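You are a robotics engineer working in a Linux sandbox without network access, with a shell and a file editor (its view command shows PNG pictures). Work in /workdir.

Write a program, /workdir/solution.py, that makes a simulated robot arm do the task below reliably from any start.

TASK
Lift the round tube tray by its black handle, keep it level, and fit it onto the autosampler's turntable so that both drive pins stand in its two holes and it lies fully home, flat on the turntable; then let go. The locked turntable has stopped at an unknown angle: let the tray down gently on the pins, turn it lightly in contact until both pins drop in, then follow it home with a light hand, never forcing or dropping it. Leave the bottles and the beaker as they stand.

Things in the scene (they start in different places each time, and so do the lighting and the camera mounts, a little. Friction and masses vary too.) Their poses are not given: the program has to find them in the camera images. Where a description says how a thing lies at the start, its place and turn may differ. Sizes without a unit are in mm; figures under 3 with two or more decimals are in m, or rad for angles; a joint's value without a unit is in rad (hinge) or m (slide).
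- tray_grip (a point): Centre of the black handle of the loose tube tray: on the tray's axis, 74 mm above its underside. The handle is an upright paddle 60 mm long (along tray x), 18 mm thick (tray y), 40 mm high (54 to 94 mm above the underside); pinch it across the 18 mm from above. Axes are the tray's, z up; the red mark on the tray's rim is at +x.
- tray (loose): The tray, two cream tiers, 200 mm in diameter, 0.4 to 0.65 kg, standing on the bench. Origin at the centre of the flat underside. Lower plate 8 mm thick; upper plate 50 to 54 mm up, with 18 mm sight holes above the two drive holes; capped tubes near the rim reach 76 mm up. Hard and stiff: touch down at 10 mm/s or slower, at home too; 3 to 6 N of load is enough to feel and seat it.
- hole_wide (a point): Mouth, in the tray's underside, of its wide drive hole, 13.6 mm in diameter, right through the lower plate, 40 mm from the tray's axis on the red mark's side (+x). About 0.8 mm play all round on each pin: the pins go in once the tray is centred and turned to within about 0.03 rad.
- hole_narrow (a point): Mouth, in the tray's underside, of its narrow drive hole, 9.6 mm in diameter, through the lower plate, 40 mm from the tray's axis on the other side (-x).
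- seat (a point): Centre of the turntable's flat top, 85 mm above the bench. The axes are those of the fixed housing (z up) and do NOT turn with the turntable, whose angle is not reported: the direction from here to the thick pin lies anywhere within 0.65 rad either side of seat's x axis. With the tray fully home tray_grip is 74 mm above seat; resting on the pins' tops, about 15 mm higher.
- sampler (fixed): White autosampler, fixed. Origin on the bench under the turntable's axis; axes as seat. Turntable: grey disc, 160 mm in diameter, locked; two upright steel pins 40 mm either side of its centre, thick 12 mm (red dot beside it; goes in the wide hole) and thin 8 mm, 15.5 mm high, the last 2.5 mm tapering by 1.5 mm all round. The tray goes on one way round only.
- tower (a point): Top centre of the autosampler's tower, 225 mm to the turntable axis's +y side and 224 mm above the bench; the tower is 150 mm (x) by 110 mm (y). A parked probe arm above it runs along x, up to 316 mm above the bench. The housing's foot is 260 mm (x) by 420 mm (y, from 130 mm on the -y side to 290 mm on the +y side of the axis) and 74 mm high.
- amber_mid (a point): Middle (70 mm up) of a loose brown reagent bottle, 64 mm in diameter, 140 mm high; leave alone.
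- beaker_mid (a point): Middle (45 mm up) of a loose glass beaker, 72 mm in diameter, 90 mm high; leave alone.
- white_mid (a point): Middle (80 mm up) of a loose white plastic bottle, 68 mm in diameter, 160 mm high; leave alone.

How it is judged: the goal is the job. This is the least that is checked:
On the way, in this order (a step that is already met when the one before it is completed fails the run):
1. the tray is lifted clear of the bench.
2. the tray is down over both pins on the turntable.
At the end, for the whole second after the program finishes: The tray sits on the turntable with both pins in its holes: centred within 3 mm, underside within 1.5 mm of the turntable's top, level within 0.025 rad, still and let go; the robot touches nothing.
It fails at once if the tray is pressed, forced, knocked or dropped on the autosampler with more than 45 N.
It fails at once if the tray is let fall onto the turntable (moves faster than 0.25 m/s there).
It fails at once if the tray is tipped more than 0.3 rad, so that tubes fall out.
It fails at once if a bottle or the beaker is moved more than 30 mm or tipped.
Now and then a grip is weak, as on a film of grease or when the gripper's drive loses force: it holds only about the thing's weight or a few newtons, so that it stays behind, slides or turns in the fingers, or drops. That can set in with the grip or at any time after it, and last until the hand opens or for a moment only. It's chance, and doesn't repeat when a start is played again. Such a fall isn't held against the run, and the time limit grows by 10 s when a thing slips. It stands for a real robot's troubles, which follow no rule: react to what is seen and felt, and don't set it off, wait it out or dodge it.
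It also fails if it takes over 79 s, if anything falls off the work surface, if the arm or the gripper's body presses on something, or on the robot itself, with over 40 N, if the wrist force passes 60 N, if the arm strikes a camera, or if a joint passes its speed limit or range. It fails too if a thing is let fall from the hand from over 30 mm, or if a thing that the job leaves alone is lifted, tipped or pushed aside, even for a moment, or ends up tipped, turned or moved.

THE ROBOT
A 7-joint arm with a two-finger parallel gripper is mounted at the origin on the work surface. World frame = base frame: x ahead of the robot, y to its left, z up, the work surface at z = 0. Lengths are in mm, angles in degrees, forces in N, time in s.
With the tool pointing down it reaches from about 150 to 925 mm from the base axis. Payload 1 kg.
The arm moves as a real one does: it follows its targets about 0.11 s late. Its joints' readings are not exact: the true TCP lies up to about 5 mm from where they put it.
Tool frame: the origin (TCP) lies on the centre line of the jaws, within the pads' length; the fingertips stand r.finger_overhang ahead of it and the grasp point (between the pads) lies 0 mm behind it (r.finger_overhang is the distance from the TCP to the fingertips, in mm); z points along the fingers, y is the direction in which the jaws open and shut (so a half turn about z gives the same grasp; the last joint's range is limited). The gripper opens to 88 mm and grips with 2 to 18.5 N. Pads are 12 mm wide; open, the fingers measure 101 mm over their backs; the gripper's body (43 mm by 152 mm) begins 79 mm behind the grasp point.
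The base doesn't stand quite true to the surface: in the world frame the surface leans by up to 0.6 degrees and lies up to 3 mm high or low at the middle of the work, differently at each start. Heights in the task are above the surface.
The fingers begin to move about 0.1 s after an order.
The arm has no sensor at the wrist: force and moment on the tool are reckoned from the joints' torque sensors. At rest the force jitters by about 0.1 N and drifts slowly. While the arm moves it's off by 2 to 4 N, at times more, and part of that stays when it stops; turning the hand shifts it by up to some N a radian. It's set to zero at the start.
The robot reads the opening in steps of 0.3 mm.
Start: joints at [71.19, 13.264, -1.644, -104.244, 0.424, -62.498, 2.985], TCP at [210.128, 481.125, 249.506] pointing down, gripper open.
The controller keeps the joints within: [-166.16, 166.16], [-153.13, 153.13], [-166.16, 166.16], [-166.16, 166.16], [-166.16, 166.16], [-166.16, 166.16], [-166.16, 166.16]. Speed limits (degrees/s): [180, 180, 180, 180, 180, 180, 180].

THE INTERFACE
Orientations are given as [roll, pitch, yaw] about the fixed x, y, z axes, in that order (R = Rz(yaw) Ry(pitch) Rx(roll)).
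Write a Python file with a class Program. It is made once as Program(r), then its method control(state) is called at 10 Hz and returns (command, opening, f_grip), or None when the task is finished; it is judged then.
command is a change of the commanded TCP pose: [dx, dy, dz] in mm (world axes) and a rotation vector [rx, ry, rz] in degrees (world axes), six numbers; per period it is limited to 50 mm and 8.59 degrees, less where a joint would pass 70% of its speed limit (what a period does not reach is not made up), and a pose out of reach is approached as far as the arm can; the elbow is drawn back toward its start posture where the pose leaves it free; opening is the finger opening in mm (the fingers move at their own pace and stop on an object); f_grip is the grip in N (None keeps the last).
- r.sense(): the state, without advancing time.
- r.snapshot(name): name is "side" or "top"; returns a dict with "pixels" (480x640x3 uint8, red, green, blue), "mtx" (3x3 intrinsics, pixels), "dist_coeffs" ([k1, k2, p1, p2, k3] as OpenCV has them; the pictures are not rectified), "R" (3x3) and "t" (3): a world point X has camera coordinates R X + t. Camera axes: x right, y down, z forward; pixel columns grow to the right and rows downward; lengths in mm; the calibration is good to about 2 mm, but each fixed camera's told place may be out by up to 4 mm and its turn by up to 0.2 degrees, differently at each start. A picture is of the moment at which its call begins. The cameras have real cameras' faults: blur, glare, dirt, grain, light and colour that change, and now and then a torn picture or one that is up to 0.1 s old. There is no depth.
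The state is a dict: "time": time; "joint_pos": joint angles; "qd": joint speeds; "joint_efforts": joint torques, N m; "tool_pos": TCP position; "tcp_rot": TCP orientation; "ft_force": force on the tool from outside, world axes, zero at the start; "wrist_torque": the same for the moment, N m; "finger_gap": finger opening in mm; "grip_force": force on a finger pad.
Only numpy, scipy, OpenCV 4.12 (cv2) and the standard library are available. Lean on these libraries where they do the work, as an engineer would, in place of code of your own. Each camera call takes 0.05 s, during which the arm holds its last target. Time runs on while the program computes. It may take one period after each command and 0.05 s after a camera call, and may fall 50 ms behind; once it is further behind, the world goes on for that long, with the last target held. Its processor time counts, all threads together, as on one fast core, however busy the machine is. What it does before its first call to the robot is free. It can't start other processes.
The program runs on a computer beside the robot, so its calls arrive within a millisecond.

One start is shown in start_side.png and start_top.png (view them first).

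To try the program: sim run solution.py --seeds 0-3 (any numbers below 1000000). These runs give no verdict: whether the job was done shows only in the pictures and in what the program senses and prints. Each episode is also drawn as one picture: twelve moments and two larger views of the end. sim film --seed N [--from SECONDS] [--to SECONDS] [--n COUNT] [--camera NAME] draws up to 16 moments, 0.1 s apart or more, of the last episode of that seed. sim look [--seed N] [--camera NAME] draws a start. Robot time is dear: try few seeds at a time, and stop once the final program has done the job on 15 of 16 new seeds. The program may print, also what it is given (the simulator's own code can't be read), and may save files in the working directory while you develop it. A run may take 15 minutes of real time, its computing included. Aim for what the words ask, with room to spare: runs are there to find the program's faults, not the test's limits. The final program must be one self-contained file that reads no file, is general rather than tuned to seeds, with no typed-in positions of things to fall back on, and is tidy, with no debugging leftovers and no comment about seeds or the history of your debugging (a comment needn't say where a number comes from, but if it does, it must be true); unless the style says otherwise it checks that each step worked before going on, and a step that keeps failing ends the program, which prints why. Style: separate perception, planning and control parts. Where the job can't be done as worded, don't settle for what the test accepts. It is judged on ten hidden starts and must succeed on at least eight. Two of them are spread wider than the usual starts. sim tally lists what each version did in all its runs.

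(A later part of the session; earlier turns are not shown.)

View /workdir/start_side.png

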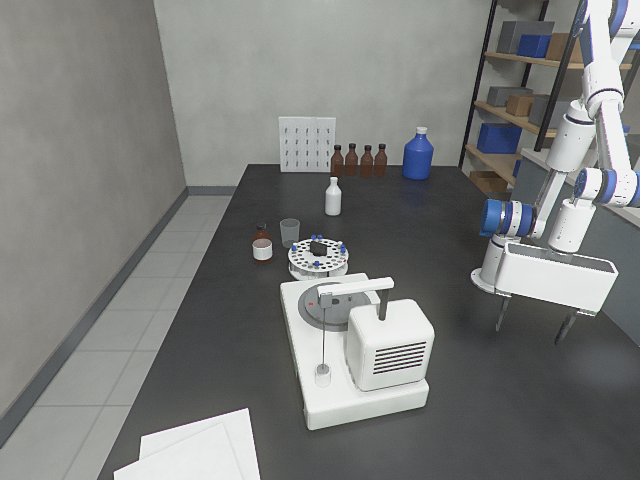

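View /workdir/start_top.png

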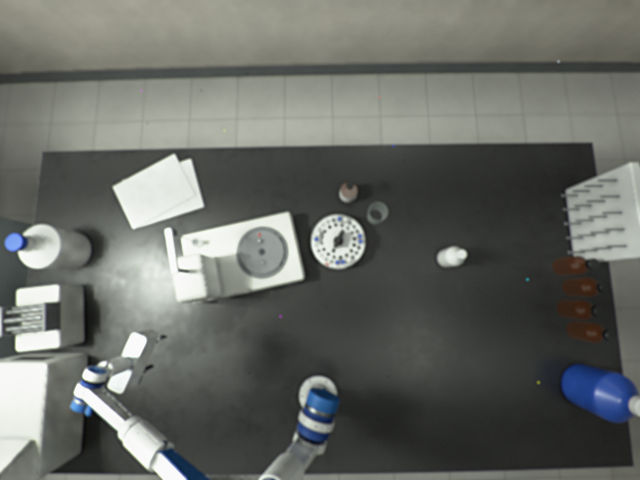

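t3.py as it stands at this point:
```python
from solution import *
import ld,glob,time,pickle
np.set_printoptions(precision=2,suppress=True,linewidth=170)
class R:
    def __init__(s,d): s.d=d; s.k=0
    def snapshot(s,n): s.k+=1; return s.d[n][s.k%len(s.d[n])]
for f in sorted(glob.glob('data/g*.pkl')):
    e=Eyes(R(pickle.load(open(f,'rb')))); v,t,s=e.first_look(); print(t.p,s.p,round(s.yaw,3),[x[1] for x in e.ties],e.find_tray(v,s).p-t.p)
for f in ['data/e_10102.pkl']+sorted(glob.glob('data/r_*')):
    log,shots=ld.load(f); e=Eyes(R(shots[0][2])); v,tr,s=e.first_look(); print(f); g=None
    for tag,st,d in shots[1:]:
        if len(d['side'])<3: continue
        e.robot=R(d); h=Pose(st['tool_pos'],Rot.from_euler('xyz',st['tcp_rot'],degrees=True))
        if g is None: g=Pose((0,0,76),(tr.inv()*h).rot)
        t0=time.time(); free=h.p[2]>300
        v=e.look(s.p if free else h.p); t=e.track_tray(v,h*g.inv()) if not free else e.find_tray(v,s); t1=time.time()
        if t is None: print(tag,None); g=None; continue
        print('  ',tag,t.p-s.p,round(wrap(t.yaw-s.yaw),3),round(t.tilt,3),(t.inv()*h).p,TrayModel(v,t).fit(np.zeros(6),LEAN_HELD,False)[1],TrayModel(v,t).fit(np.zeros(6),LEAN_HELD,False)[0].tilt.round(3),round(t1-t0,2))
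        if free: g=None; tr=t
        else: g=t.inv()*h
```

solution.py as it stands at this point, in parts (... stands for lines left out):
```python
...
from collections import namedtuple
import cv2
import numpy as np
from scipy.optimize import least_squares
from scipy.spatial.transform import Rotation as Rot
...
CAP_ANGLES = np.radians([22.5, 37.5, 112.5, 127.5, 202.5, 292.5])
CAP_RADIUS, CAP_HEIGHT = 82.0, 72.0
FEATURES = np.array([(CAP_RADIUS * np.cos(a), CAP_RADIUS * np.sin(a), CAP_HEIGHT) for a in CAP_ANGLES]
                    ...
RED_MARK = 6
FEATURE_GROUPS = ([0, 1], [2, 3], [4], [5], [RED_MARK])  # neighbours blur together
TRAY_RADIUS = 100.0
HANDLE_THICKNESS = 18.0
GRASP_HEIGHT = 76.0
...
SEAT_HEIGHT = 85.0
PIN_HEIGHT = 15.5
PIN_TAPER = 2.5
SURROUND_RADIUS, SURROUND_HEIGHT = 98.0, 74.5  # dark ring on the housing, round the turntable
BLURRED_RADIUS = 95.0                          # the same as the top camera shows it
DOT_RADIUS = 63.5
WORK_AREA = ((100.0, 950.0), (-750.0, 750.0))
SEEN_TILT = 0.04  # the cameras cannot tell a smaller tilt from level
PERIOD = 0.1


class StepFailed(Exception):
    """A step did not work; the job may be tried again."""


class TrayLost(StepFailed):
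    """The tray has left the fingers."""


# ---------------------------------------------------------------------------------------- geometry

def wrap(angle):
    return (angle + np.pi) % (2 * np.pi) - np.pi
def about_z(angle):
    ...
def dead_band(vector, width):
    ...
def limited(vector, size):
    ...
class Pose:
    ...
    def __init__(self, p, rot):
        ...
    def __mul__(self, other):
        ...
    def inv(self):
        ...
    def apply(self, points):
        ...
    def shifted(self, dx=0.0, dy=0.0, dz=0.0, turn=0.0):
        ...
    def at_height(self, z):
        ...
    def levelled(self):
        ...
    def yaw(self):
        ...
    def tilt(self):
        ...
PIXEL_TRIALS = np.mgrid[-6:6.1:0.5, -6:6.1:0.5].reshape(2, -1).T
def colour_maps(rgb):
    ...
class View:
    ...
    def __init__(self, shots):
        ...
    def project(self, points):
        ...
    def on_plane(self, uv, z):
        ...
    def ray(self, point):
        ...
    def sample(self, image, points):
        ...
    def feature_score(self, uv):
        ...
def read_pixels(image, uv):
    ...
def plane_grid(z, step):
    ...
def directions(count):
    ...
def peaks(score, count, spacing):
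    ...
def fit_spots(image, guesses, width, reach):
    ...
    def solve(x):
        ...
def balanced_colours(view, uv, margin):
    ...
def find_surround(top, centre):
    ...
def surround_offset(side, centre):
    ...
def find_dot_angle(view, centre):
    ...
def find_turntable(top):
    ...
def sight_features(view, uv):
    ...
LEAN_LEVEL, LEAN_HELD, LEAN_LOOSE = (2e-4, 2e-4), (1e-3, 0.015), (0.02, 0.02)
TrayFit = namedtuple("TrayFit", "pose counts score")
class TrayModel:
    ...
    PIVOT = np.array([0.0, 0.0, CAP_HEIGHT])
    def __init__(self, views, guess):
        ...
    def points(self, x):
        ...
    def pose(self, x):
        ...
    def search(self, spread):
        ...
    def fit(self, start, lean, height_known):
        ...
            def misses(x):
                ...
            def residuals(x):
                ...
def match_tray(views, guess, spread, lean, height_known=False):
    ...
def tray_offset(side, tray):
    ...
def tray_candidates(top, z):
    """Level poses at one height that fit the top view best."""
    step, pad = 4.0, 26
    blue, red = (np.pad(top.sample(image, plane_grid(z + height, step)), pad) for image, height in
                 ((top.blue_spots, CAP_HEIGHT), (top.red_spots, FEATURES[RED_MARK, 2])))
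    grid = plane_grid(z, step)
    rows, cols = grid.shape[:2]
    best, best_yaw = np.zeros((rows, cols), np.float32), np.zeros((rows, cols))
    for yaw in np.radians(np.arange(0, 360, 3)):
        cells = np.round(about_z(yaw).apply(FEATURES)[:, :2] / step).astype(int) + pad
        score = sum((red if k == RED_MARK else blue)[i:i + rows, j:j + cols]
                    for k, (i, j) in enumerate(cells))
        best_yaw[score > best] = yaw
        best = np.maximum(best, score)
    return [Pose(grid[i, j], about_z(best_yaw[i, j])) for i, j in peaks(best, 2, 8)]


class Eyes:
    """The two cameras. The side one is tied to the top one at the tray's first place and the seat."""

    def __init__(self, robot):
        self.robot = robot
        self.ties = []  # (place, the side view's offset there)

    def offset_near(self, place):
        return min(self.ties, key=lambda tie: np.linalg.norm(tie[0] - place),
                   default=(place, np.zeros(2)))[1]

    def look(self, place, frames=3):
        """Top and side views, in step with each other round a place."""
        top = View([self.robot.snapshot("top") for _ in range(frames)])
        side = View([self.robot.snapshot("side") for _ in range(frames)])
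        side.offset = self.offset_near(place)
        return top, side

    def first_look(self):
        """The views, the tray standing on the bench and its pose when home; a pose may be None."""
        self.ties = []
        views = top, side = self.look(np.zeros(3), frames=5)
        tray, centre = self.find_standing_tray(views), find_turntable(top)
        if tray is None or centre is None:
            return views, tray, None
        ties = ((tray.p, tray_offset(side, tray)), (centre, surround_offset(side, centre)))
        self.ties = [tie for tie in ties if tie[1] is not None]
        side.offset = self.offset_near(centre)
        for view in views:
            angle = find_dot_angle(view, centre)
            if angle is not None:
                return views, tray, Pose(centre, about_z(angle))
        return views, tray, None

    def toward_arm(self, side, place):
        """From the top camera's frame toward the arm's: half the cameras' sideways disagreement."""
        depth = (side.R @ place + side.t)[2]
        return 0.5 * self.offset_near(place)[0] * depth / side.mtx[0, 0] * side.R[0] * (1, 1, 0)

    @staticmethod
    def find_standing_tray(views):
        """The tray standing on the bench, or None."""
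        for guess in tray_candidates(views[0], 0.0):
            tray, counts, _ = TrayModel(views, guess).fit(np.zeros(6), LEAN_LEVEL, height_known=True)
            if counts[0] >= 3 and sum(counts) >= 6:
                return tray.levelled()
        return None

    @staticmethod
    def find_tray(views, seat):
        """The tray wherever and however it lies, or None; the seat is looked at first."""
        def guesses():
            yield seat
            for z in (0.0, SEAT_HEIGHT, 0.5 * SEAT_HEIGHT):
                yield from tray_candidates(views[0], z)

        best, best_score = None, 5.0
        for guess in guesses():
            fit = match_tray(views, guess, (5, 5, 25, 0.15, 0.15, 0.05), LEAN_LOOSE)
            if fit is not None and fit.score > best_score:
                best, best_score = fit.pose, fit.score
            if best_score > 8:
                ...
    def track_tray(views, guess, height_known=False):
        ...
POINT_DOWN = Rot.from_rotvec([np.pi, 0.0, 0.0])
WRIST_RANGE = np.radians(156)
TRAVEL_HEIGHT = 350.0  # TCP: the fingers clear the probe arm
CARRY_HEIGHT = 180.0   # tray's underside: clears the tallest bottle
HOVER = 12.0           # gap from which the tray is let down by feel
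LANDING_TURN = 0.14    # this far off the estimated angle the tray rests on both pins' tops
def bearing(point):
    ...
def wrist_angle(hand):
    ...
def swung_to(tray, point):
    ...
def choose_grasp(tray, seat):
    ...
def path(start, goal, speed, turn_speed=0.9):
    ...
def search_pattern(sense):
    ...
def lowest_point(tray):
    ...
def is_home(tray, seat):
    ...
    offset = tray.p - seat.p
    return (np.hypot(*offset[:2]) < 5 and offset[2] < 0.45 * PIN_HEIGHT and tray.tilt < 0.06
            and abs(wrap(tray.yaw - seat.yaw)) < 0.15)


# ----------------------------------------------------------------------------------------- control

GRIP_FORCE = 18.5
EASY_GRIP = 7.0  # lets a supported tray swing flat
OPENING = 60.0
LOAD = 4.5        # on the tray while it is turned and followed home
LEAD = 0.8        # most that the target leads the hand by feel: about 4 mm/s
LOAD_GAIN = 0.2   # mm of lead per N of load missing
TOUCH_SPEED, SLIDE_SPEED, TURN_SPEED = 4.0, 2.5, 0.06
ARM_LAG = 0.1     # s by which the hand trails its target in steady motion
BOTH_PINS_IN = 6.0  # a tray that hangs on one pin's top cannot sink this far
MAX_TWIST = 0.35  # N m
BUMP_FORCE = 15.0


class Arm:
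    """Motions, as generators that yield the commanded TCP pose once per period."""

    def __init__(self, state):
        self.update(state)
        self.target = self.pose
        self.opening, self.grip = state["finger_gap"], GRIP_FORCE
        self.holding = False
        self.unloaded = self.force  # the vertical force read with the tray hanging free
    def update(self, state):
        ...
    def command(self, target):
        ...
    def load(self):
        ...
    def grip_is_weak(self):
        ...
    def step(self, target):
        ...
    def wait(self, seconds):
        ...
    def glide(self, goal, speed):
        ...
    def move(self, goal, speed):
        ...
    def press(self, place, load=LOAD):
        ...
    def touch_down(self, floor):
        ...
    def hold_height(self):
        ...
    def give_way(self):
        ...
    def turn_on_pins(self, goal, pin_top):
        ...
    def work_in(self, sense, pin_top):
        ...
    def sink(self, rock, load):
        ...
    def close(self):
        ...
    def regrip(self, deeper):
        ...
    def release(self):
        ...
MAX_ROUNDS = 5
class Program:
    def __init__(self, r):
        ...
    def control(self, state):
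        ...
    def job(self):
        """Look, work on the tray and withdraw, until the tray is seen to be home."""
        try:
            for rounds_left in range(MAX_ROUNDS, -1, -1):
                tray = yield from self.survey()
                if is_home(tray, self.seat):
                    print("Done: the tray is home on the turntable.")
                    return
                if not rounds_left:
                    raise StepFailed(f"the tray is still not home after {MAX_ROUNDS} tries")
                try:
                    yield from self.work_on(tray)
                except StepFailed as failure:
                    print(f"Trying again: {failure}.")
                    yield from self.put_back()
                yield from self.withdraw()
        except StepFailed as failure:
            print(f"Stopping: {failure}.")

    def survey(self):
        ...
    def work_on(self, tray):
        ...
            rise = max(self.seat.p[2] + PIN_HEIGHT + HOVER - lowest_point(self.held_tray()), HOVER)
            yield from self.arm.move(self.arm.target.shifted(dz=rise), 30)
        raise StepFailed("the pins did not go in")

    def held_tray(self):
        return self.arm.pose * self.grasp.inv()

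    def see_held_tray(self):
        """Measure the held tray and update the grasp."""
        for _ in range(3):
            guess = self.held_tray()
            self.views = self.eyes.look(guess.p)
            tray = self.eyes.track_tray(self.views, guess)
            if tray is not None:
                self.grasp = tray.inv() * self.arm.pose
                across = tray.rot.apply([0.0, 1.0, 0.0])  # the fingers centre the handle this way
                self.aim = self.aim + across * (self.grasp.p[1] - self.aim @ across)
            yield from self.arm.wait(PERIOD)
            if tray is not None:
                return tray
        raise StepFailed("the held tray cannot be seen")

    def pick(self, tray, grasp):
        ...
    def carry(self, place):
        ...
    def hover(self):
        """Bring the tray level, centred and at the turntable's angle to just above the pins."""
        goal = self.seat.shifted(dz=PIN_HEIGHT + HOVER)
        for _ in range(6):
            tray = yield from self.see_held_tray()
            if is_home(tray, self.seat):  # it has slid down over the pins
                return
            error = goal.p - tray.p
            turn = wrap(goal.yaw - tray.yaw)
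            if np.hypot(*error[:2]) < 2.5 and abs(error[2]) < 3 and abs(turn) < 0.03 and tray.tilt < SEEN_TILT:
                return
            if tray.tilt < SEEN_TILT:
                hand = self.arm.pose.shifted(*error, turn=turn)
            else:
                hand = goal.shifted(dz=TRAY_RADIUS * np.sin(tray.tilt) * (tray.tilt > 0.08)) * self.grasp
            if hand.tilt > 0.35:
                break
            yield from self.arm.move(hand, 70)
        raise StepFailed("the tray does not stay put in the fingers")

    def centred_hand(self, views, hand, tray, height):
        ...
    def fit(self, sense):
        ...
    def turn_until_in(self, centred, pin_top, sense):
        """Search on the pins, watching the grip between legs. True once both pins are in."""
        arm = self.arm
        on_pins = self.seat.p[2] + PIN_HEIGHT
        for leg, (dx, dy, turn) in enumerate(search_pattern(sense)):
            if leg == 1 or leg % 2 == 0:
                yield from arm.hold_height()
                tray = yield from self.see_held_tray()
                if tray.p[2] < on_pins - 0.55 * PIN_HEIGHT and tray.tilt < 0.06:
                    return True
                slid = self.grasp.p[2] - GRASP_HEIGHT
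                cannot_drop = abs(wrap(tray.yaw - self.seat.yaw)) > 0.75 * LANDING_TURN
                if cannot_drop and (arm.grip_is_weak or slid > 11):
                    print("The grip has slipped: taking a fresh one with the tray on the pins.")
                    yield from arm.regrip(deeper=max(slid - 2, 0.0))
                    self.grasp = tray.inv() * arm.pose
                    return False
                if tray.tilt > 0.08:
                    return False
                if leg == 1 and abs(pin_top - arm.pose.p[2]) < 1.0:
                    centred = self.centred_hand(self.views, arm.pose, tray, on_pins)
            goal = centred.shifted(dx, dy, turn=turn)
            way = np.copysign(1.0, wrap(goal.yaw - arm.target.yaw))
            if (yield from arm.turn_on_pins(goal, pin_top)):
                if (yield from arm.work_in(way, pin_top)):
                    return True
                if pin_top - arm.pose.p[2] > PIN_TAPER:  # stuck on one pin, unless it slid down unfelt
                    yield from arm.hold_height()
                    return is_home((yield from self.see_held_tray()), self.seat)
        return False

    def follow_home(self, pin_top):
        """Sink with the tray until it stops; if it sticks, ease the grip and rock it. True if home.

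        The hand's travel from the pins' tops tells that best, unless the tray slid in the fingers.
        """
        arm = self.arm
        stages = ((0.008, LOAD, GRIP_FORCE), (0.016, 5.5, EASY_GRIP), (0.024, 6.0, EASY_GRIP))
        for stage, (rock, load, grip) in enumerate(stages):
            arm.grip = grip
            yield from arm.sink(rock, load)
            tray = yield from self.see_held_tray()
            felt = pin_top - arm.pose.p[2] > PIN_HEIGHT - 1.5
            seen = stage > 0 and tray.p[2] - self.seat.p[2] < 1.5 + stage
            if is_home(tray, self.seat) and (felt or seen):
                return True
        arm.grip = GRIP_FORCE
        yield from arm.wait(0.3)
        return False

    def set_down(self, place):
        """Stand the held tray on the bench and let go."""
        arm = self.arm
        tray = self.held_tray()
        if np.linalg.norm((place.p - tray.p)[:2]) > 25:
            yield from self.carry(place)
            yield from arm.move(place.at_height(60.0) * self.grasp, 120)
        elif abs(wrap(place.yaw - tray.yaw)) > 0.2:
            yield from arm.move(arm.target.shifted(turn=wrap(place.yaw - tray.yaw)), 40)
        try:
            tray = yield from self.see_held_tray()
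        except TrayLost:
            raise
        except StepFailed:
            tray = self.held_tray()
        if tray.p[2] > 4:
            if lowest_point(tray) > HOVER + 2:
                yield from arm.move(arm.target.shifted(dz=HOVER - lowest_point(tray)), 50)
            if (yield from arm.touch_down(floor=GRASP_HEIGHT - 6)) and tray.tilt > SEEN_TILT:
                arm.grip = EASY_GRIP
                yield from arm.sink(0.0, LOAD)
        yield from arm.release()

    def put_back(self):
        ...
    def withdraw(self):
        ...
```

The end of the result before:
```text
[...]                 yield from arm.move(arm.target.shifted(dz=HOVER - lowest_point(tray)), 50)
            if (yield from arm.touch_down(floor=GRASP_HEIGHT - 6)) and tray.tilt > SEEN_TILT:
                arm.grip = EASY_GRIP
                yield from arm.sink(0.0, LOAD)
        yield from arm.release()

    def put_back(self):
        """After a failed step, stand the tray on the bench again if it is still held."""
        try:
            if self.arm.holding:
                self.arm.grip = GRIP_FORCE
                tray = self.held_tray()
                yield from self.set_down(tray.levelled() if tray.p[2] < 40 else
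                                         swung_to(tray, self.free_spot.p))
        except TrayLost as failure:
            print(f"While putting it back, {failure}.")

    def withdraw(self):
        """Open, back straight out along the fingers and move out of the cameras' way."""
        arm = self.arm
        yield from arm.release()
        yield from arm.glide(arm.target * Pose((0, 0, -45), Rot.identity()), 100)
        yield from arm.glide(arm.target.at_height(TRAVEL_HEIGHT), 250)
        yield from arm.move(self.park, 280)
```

```bash
cd /workdir; python3 - <<'E'
s=open('solution.py').read()
def rep(a,b):
    global s
    assert s.count(a)==1,(a,s.count(a)); s=s.replace(a,b)
def between(a,b,new):
    global s
    assert s.count(a)==1,a
    i=s.index(a); j=s.index(b,i); s=s[:i]+new+s[j:]
rep('"""Level poses at one height that fit the top view best."""','"""Level poses at one height that fit the top view best; the caps nearly repeat each quarter turn."""')
rep("    return [Pose(grid[i, j], about_z(best_yaw[i, j])) for i, j in peaks(best, 2, 8)]\n",
"    first, second = (Pose(grid[i, j], about_z(best_yaw[i, j])) for i, j in peaks(best, 2, 8))\n    return [first.shifted(turn=quarter * np.pi / 2) for quarter in range(4)] + [second]\n")
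between("        for guess in tray_candidates(views[0], 0.0):","    @staticmethod\n    def find_tray",'''        fit = max((TrayModel(views, guess).fit(np.zeros(6), LEAN_LEVEL, height_known=True)
                   for guess in tray_candidates(views[0], 0.0)), key=lambda f: f.score)
        return fit.pose.levelled() if fit.counts[0] >= 3 and sum(fit.counts) >= 6 else None

''')
rep("            if best_score > 8:","            if best_score > 9:")
rep('''    def see_held_tray(self):
        """Measure the held tray and update the grasp."""
        for _ in range(3):''','''    def see_held_tray(self, must_see=False):
        """Measure the held tray and update the grasp; if it is hidden, take it to be unmoved."""
        for _ in range(3 if must_see else 2):''')
rep('''        raise StepFailed("the held tray cannot be seen")
''','''        if must_see:
            raise StepFailed("the held tray cannot be seen")
        return self.held_tray()
''')
between("        try:\n            tray = yield from self.see_held_tray()","        if tray.p[2] > 4:","        tray = yield from self.see_held_tray()\n")
between("            tray = yield from self.see_held_tray()\n            if is_home(tray, self.seat):  # it","            if hand.tilt > 0.35:",'''            tray = yield from self.see_held_tray(must_see=True)
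            if is_home(tray, self.seat):  # it has slid down over the pins
                return
            error, turn = goal.p - tray.p, wrap(goal.yaw - tray.yaw)
            if tray.tilt > SEEN_TILT:
                hand = goal.shifted(dz=tray.p[2] - lowest_point(tray)) * self.grasp
            elif np.hypot(*error[:2]) > 2.5 or abs(error[2]) > 3 or abs(turn) > 0.03:
                hand = self.arm.pose.shifted(*error, turn=turn)
            else:
                return
''')
rep('''            felt = pin_top - arm.pose.p[2] > PIN_HEIGHT - 1.5
            seen = stage > 0 and tray.p[2] - self.seat.p[2] < 1.5 + stage
            if is_home(tray, self.seat) and (felt or seen):
''','''            travel, gap = pin_top - arm.pose.p[2], tray.p[2] - self.seat.p[2]
            if is_home(tray, self.seat) and (travel > PIN_HEIGHT - 1.5 or (stage and gap < 1.5 + stage)):
                print(f"Seated: the hand followed the tray {travel:.1f} mm down from the pins' tops.")
''')
rep('''                    print("Done: the tray is home on the turntable.")''','''                    x, y, z = tray.p - self.seat.p
                    print(f"Done: the tray is seen home, {np.hypot(x, y):.1f} mm off centre "
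                          f"and {z:+.1f} mm in height.")''')
between("GRIP_FORCE = 18.5\n","\n\nclass Arm:",'''GRIP_FORCE = 18.5
EASY_GRIP = 7.0     # lets a supported tray swing flat
OPENING = 60.0
LOAD = 4.5          # on the tray while it is turned and followed home
LEAD = 0.8          # most that the target leads the hand by feel: about 4 mm/s
LOAD_GAIN = 0.2     # mm of lead per N of load missing
TOUCH_SPEED, SLIDE_SPEED, TURN_SPEED = 4.0, 2.5, 0.06
ARM_LAG = 0.1       # by which the hand trails its target in steady motion
BOTH_PINS_IN = 6.0  # a tray that hangs on one pin's top cannot sink this far
MAX_TWIST = 0.35    # N m
BUMP_FORCE = 15.0
''')
rep("class TrayLost(StepFailed):\n    \"\"\"The tray has left the fingers.\"\"\"","class TrayLost(StepFailed):\n    \"\"\"The tray has left the fingers.\"\"\"")
open('solution.py','w').write(s)
E
sed -i 's/,TrayModel(v,t).*,round(t1-t0,2))/,round(t1-t0,2))/' t3.py; mv data/r_* old/; python3 t3.py; python3 -m pyflakes solution.py; sim run solution.py --seeds 100-103
```

```text
[519.96 -94.77   0.  ] [563.15 168.68  85.  ] 0.178 [array([1.42, 0.12]), array([ 2.4 , -0.82])] [ 0.45 -0.12 -3.07]
[ 532.1  -168.56    0.  ] [541.6  240.46  85.  ] -0.023 [array([-1.33, -0.79]), array([-2.03, -1.26])] [ 0.31 -0.22 -2.18]
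[ 504.18 -241.93   -0.  ] [506.55 160.9   85.  ] -0.47 [array([0.09, 0.91]), array([-0.12,  0.66])] [ 0.06 -0.12 -0.73]
[ 475.31 -184.62    0.  ] [585.55 194.27  85.  ] -0.088 [array([ 0.15, -1.24]), array([ 0.62, -1.34])] [ 0.13 -0.09 -0.81]
[ 564.65 -308.64   -0.  ] [573.15 219.94  85.  ] -0.703 [array([-0.6 ,  1.55]), array([0.44, 0.31])] [ 0.95 -1.5  -6.3 ]
[ 625.72 -282.1    -0.  ] [527.39 169.35  85.  ] -0.065 [array([-0.05,  1.46]), array([0.19, 0.52])] [ 0.83 -0.72 -3.83]
[ 400.8  -267.91    0.  ] [528.8  236.13  85.  ] 0.615 [array([ 0.41, -0.88]), array([ 0.45, -0.72])] [0.01 0.23 1.14]
[ 648.48 -128.06   -0.  ] [584.5  171.19  85.  ] 0.405 [array([0.36, 2.26]), array([1.09, 2.18])] [ 0.62 -0.17 -1.51]
data/e_10102.pkl
   down [  -9.36 -409.54  -85.74] -1.249 0.0 [-0.28  0.18 75.2 ] 0.1
   close [  -9.45 -409.73  -85.84] -1.246 0.0 [-0.52  0.48 75.82] 0.1
   lift [  -8.95 -410.46  -66.16] -1.249 0.0 [-1.04  0.54 76.5 ] 0.12
   hover [ 3.93  7.69 29.97] 0.004 0.0 [-4.11 -7.98 74.38] 0.13
   hover [-0.77 -0.83 29.98] 0.006 0.0 [-4.04 -7.86 74.64] 0.13
   rest [ 0.55 -1.06 13.83] -0.157 0.0 [-2.59 -7.52 75.9 ] 0.14
   home [ 0.39  0.03 -0.59] 0.006 0.0 [-4.05 -8.28 75.15] 0.12
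   end [-0.19 -0.42 -0.21] 0.007 0.0 [-241.59    6.36  245.55] 0.14
seed 100: ran (32.61 s, 0.41 s of it while the program computed)
  peaks (forces smoothed over 0.04 s; joint_speed as a share of its limit): {'wrist_N': 6.95, 'joint_speed': 0.23}
  printed:
    Seated: the hand followed the tray 15.4 mm down from the pins' tops.
    Done: the tray is seen home, 0.4 mm off centre and -1.5 mm in height.
seed 101: ran (32.58 s, 0.78 s of it while the program computed)
  peaks (forces smoothed over 0.04 s; joint_speed as a share of its limit): {'wrist_N': 5.4, 'joint_speed': 0.43}
  printed:
    Seated: the hand followed the tray 15.3 mm down from the pins' tops.
    Done: the tray is seen home, 0.4 mm off centre and -0.5 mm in height.
seed 102: ran (47.37 s, 3.87 s of it while the program computed)
  peaks (forces smoothed over 0.04 s; joint_speed as a share of its limit): {'wrist_N': 4.81, 'joint_speed': 0.22}
  printed:
    The grip has slipped: taking a fresh one with the tray on the pins.
    Seated: the hand followed the tray 15.1 mm down from the pins' tops.
    Done: the tray is seen home, 0.4 mm off centre and -2.1 mm in height.
seed 103: ran (34.99 s, 0.79 s of it while the program computed)
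  peaks (forces smoothed over 0.04 s; joint_speed as a share of its limit): {'wrist_N': 4.51, 'joint_speed': 0.28}
  printed:
    Seated: the hand followed the tray 15.4 mm down from the pins' tops.
    Done: the tray is seen home, 1.4 mm off centre and -0.9 mm in height.
seed 100 drawn, picture: /workdir/pics/film_34_100.png
seed 101 drawn, picture: /workdir/pics/film_34_101.png
seed 102 drawn, picture: /workdir/pics/film_34_102.png
seed 103 drawn, picture: /workdir/pics/film_34_103.png
4 run
```

```bash
cd /workdir; sim run solution.py --seeds 104-109 | grep -v drawn
```

View /workdir/pics/film_34_102.png

```text
seed 104: ran (33.98 s, 0.68 s of it while the program computed)
  peaks (forces smoothed over 0.04 s; joint_speed as a share of its limit): {'wrist_N': 5.12, 'joint_speed': 0.26}
  printed:
    Seated: the hand followed the tray 15.4 mm down from the pins' tops.
    Done: the tray is seen home, 0.5 mm off centre and -2.0 mm in height.
seed 105: ran (35.56 s, 3.46 s of it while the program computed)
  peaks (forces smoothed over 0.04 s; joint_speed as a share of its limit): {'wrist_N': 5.99, 'joint_speed': 0.29}
  printed:
    Seated: the hand followed the tray 15.1 mm down from the pins' tops.
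    Done: the tray is seen home, 1.8 mm off centre and -1.4 mm in height.
seed 106: ran (33.25 s, 0.75 s of it while the program computed)
  peaks (forces smoothed over 0.04 s; joint_speed as a share of its limit): {'wrist_N': 5.09, 'joint_speed': 0.28}
  printed:
    Seated: the hand followed the tray 15.4 mm down from the pins' tops.
    Done: the tray is seen home, 0.4 mm off centre and -0.6 mm in height.
seed 107: ran (35.63 s, 0.73 s of it while the program computed)
  peaks (forces smoothed over 0.04 s; joint_speed as a share of its limit): {'wrist_N': 6.81, 'joint_speed': 0.32}
  printed:
    Seated: the hand followed the tray 15.3 mm down from the pins' tops.
    Done: the tray is seen home, 1.1 mm off centre and -0.3 mm in height.
seed 108: ran (36.17 s, 3.27 s of it while the program computed)
  peaks (forces smoothed over 0.04 s; joint_speed as a share of its limit): {'wrist_N': 5.96, 'joint_speed': 0.46}
  printed:
    Seated: the hand followed the tray 15.2 mm down from the pins' tops.
    Done: the tray is seen home, 0.6 mm off centre and +1.5 mm in height.
seed 109: ran (56.17 s, 3.07 s of it while the program computed)
  peaks (forces smoothed over 0.04 s; joint_speed as a share of its limit): {'wrist_N': 6.23, 'joint_speed': 0.5}
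  printed:
    The last joint's range is too short: turning the tray on the bench first.
    Seated: the hand followed the tray 15.5 mm down from the pins' tops.
    Done: the tray is seen home, 0.6 mm off centre and +0.3 mm in height.
6 run
```

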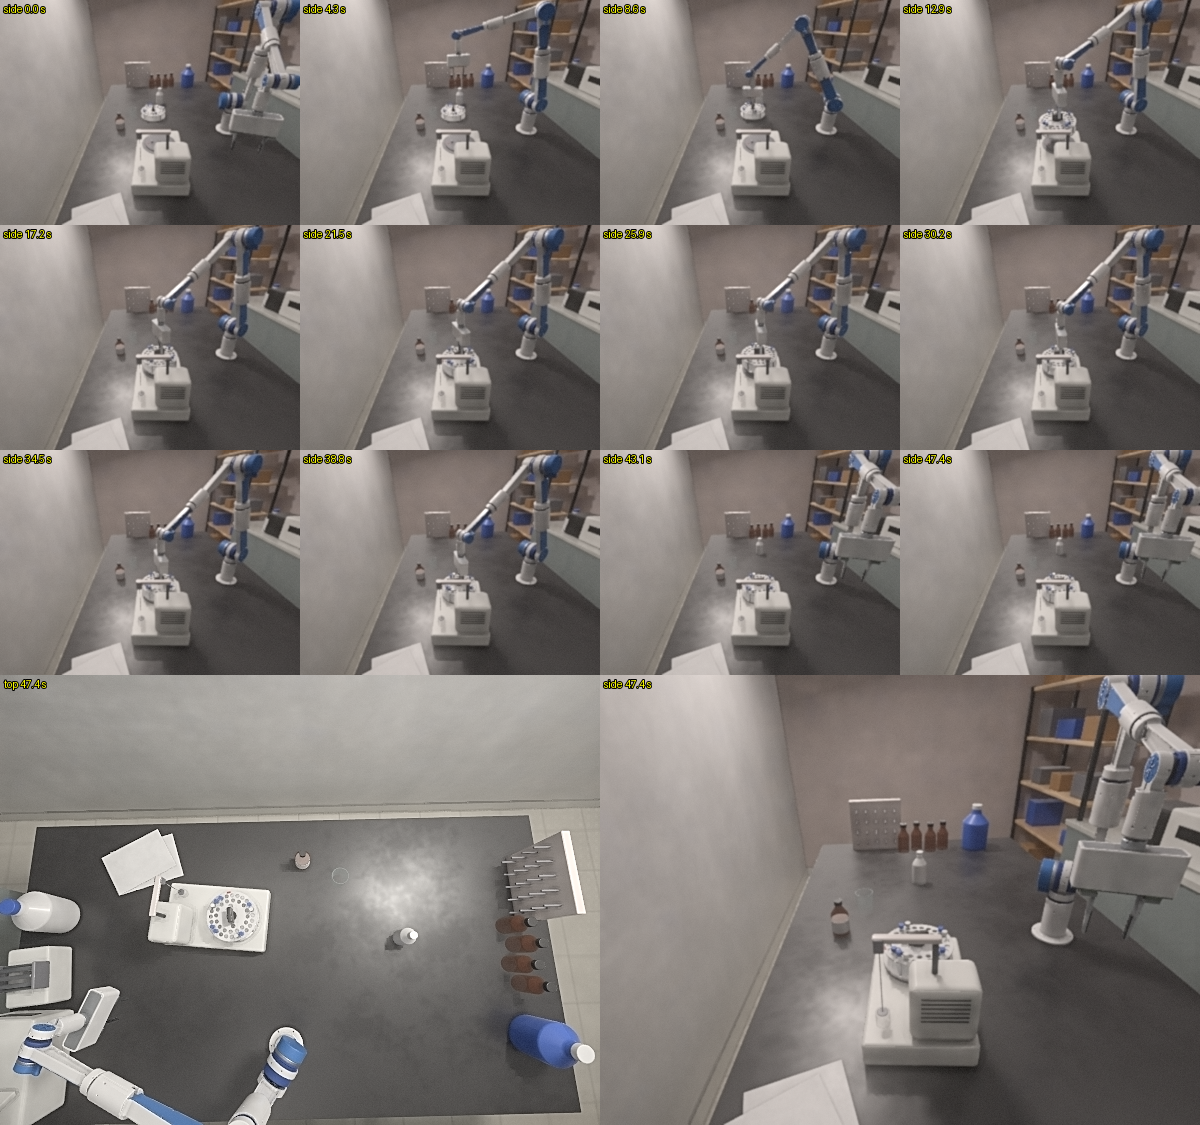

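```bash
cd /workdir; sim run solution.py --seeds 110-115; sim tally | tail -5
```

```text
seed 110: ran (39.88 s, 0.97 s of it while the program computed)
  peaks (forces smoothed over 0.04 s; joint_speed as a share of its limit): {'wrist_N': 6.58, 'joint_speed': 0.44}
  printed:
    Seated: the hand followed the tray 14.6 mm down from the pins' tops.
    Done: the tray is seen home, 0.3 mm off centre and -0.5 mm in height.
seed 111: ran (34.84 s, 0.44 s of it while the program computed)
  peaks (forces smoothed over 0.04 s; joint_speed as a share of its limit): {'wrist_N': 5.75, 'joint_speed': 0.33}
  printed:
    Seated: the hand followed the tray 15.1 mm down from the pins' tops.
    Done: the tray is seen home, 0.4 mm off centre and -0.6 mm in height.
seed 112: ran (34.3 s, 0.8 s of it while the program computed)
  peaks (forces smoothed over 0.04 s; joint_speed as a share of its limit): {'wrist_N': 7.1, 'joint_speed': 0.44}
  printed:
    Seated: the hand followed the tray 15.5 mm down from the pins' tops.
    Done: the tray is seen home, 0.3 mm off centre and +1.2 mm in height.
seed 113: ran (32.6 s, 0.7 s of it while the program computed)
  peaks (forces smoothed over 0.04 s; joint_speed as a share of its limit): {'wrist_N': 4.89, 'joint_speed': 0.24}
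  printed:
    Seated: the hand followed the tray 15.2 mm down from the pins' tops.
    Done: the tray is seen home, 0.9 mm off centre and +1.0 mm in height.
seed 114: ran (36.12 s, 0.52 s of it while the program computed)
  peaks (forces smoothed over 0.04 s; joint_speed as a share of its limit): {'wrist_N': 6.6, 'joint_speed': 0.3}
  printed:
    Seated: the hand followed the tray 14.4 mm down from the pins' tops.
    Done: the tray is seen home, 1.5 mm off centre and -1.7 mm in height.
seed 115: ran (34.93 s, 0.53 s of it while the program computed)
  peaks (forces smoothed over 0.04 s; joint_speed as a share of its limit): {'wrist_N': 5.46, 'joint_speed': 0.28}
  printed:
    Seated: the hand followed the tray 15.5 mm down from the pins' tops.
    Done: the tray is seen home, 0.8 mm off centre and +0.2 mm in height.
seed 110 drawn, picture: /workdir/pics/film_46_110.png
seed 111 drawn, picture: /workdir/pics/film_46_111.png
seed 112 drawn, picture: /workdir/pics/film_46_112.png
seed 113 drawn, picture: /workdir/pics/film_46_113.png
seed 114 drawn, picture: /workdir/pics/film_46_114.png
seed 115 drawn, picture: /workdir/pics/film_46_115.png
6 run
version 14, dev_C.py: 1 runs, on seeds 4; peak wrist force 7 N, highest fall 0 mm, largest shift of a thing to be left alone 0 mm
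version 15, dev_D.py: 1 runs, on seeds 7; peak wrist force 6 N, highest fall 30 mm, largest shift of a thing to be left alone 0 mm
version 16, dev.py: 1 runs, on seeds 10; peak wrist force 7 N, highest fall 0 mm, largest shift of a thing to be left alone 0 mm
version 17, dev_E.py: 1 runs, on seeds 1; peak wrist force 5 N, highest fall 0 mm, largest shift of a thing to be left alone 0 mm
version 18, solution.py as it stands: 16 runs, on seeds 100-115; peak wrist force 7 N, highest fall 0 mm, largest shift of a thing to be left alone 0 mm
```

```bash
cd /workdir; python3 - <<'E'
import cv2,glob,numpy as np
t=[]
for s in range(100,116):
    im=cv2.imread(sorted(glob.glob(f'pics/film_*_{s}.png'))[-1])
    c=cv2.resize(im[820:1010,130:450],None,fx=1.5,fy=1.5); cv2.putText(c,str(s),(4,20),0,.7,(0,255,0),2); t.append(c)
cv2.imwrite('v.png',np.vstack([np.hstack(t[i:i+4]) for i in range(0,16,4)]))
E
sim tally | cut -c1-150; grep -n -i "seed\|debug\|open(" solution.py; sed -n 1,60p solution.py
```

View /workdir/v.png

```text
versions 1-6: 19 runs
version 7, dev_C.py: 1 runs, on seeds 4; peak wrist force 7 N, highest fall 0 mm, largest shift of a thing to be left alone 0 mm
version 8, dev_E.py: 1 runs, on seeds 1; peak wrist force 6 N, highest fall 0 mm, largest shift of a thing to be left alone 0 mm
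version 9, dev.py: 1 runs, on seeds 6; peak wrist force 7 N, highest fall 0 mm, largest shift of a thing to be left alone 0 mm
version 10, dev.py: 1 runs, on seeds 7; peak wrist force 6 N, highest fall 0 mm, largest shift of a thing to be left alone 0 mm
version 11, dev.py: 1 runs, on seeds 10; peak wrist force 7 N, highest fall 0 mm, largest shift of a thing to be left alone 0 mm
version 12, dev.py: 1 runs, on seeds 10; peak wrist force 7 N, highest fall 4 mm, largest shift of a thing to be left alone 0 mm
version 13, dev.py: 1 runs, on seeds 5; peak wrist force 5 N, highest fall 0 mm, largest shift of a thing to be left alone 0 mm
version 14, dev_C.py: 1 runs, on seeds 4; peak wrist force 7 N, highest fall 0 mm, largest shift of a thing to be left alone 0 mm
version 15, dev_D.py: 1 runs, on seeds 7; peak wrist force 6 N, highest fall 30 mm, largest shift of a thing to be left alone 0 mm
version 16, dev.py: 1 runs, on seeds 10; peak wrist force 7 N, highest fall 0 mm, largest shift of a thing to be left alone 0 mm
version 17, dev_E.py: 1 runs, on seeds 1; peak wrist force 5 N, highest fall 0 mm, largest shift of a thing to be left alone 0 mm
version 18, solution.py as it stands: 16 runs, on seeds 100-115; peak wrist force 7 N, highest fall 0 mm, largest shift of a thing to be left alone 0 
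"""Fit the tube tray onto the autosampler's turntable.

Perception finds the turntable (dark surround, hub, red dot) and the tray (six blue caps, red mark).
Planning chooses the grasp, the paths and the search on the pins. Control moves the arm and holds a
light load. Program strings the steps together, checks each one and recovers from slips.

All places are in the top camera's frame. The held tray is measured with that camera right over the
turntable, so the camera's and the arm's own errors cancel. Units: mm, rad, N, s.
"""
from collections import namedtuple

import cv2
import numpy as np
from scipy.optimize import least_squares
from scipy.spatial.transform import Rotation as Rot

# The tray in its own frame: the centres of the blue caps, then the red mark.
CAP_ANGLES = np.radians([22.5, 37.5, 112.5, 127.5, 202.5, 292.5])
CAP_RADIUS, CAP_HEIGHT = 82.0, 72.0
FEATURES = np.array([(CAP_RADIUS * np.cos(a), CAP_RADIUS * np.sin(a), CAP_HEIGHT) for a in CAP_ANGLES]
                    + [(96.5, 0.0, 55.0)])
RED_MARK = 6
FEATURE_GROUPS = ([0, 1], [2, 3], [4], [5], [RED_MARK])  # neighbours blur together
TRAY_RADIUS = 100.0
HANDLE_THICKNESS = 18.0
GRASP_HEIGHT = 76.0

# The autosampler.
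SEAT_HEIGHT = 85.0
PIN_HEIGHT = 15.5
PIN_TAPER = 2.5
SURROUND_RADIUS, SURROUND_HEIGHT = 98.0, 74.5  # dark ring on the housing, round the turntable
BLURRED_RADIUS = 95.0                          # the same as the top camera shows it
DOT_RADIUS = 63.5

WORK_AREA = ((100.0, 950.0), (-750.0, 750.0))
SEEN_TILT = 0.04  # the cameras cannot tell a smaller tilt from level
PERIOD = 0.1


class StepFailed(Exception):
    """A step did not work; the job may be tried again."""


class TrayLost(StepFailed):
    """The tray has left the fingers."""


# ---------------------------------------------------------------------------------------- geometry

def wrap(angle):
    return (angle + np.pi) % (2 * np.pi) - np.pi


def about_z(angle):
    return Rot.from_rotvec([0.0, 0.0, angle])


def dead_band(vector, width):
    size = np.linalg.norm(vector)
```

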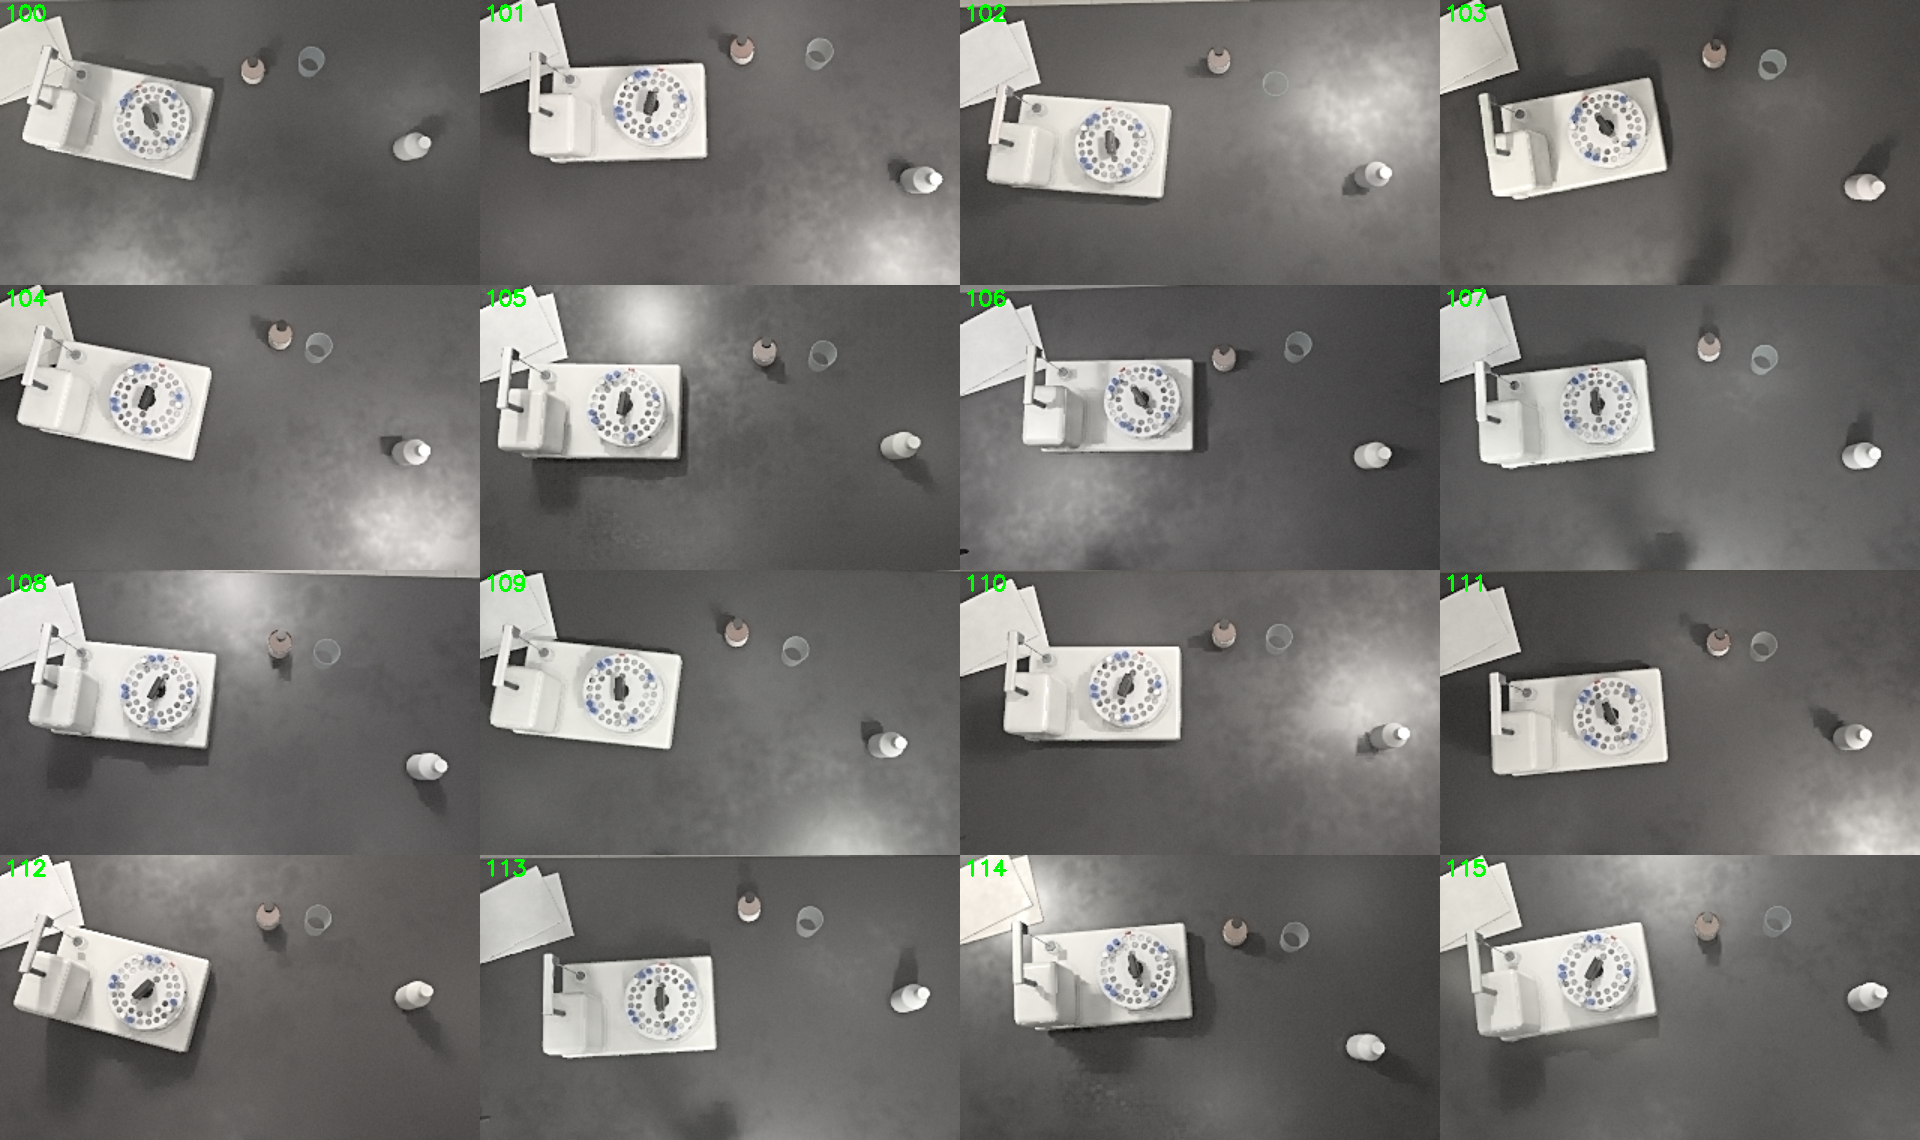

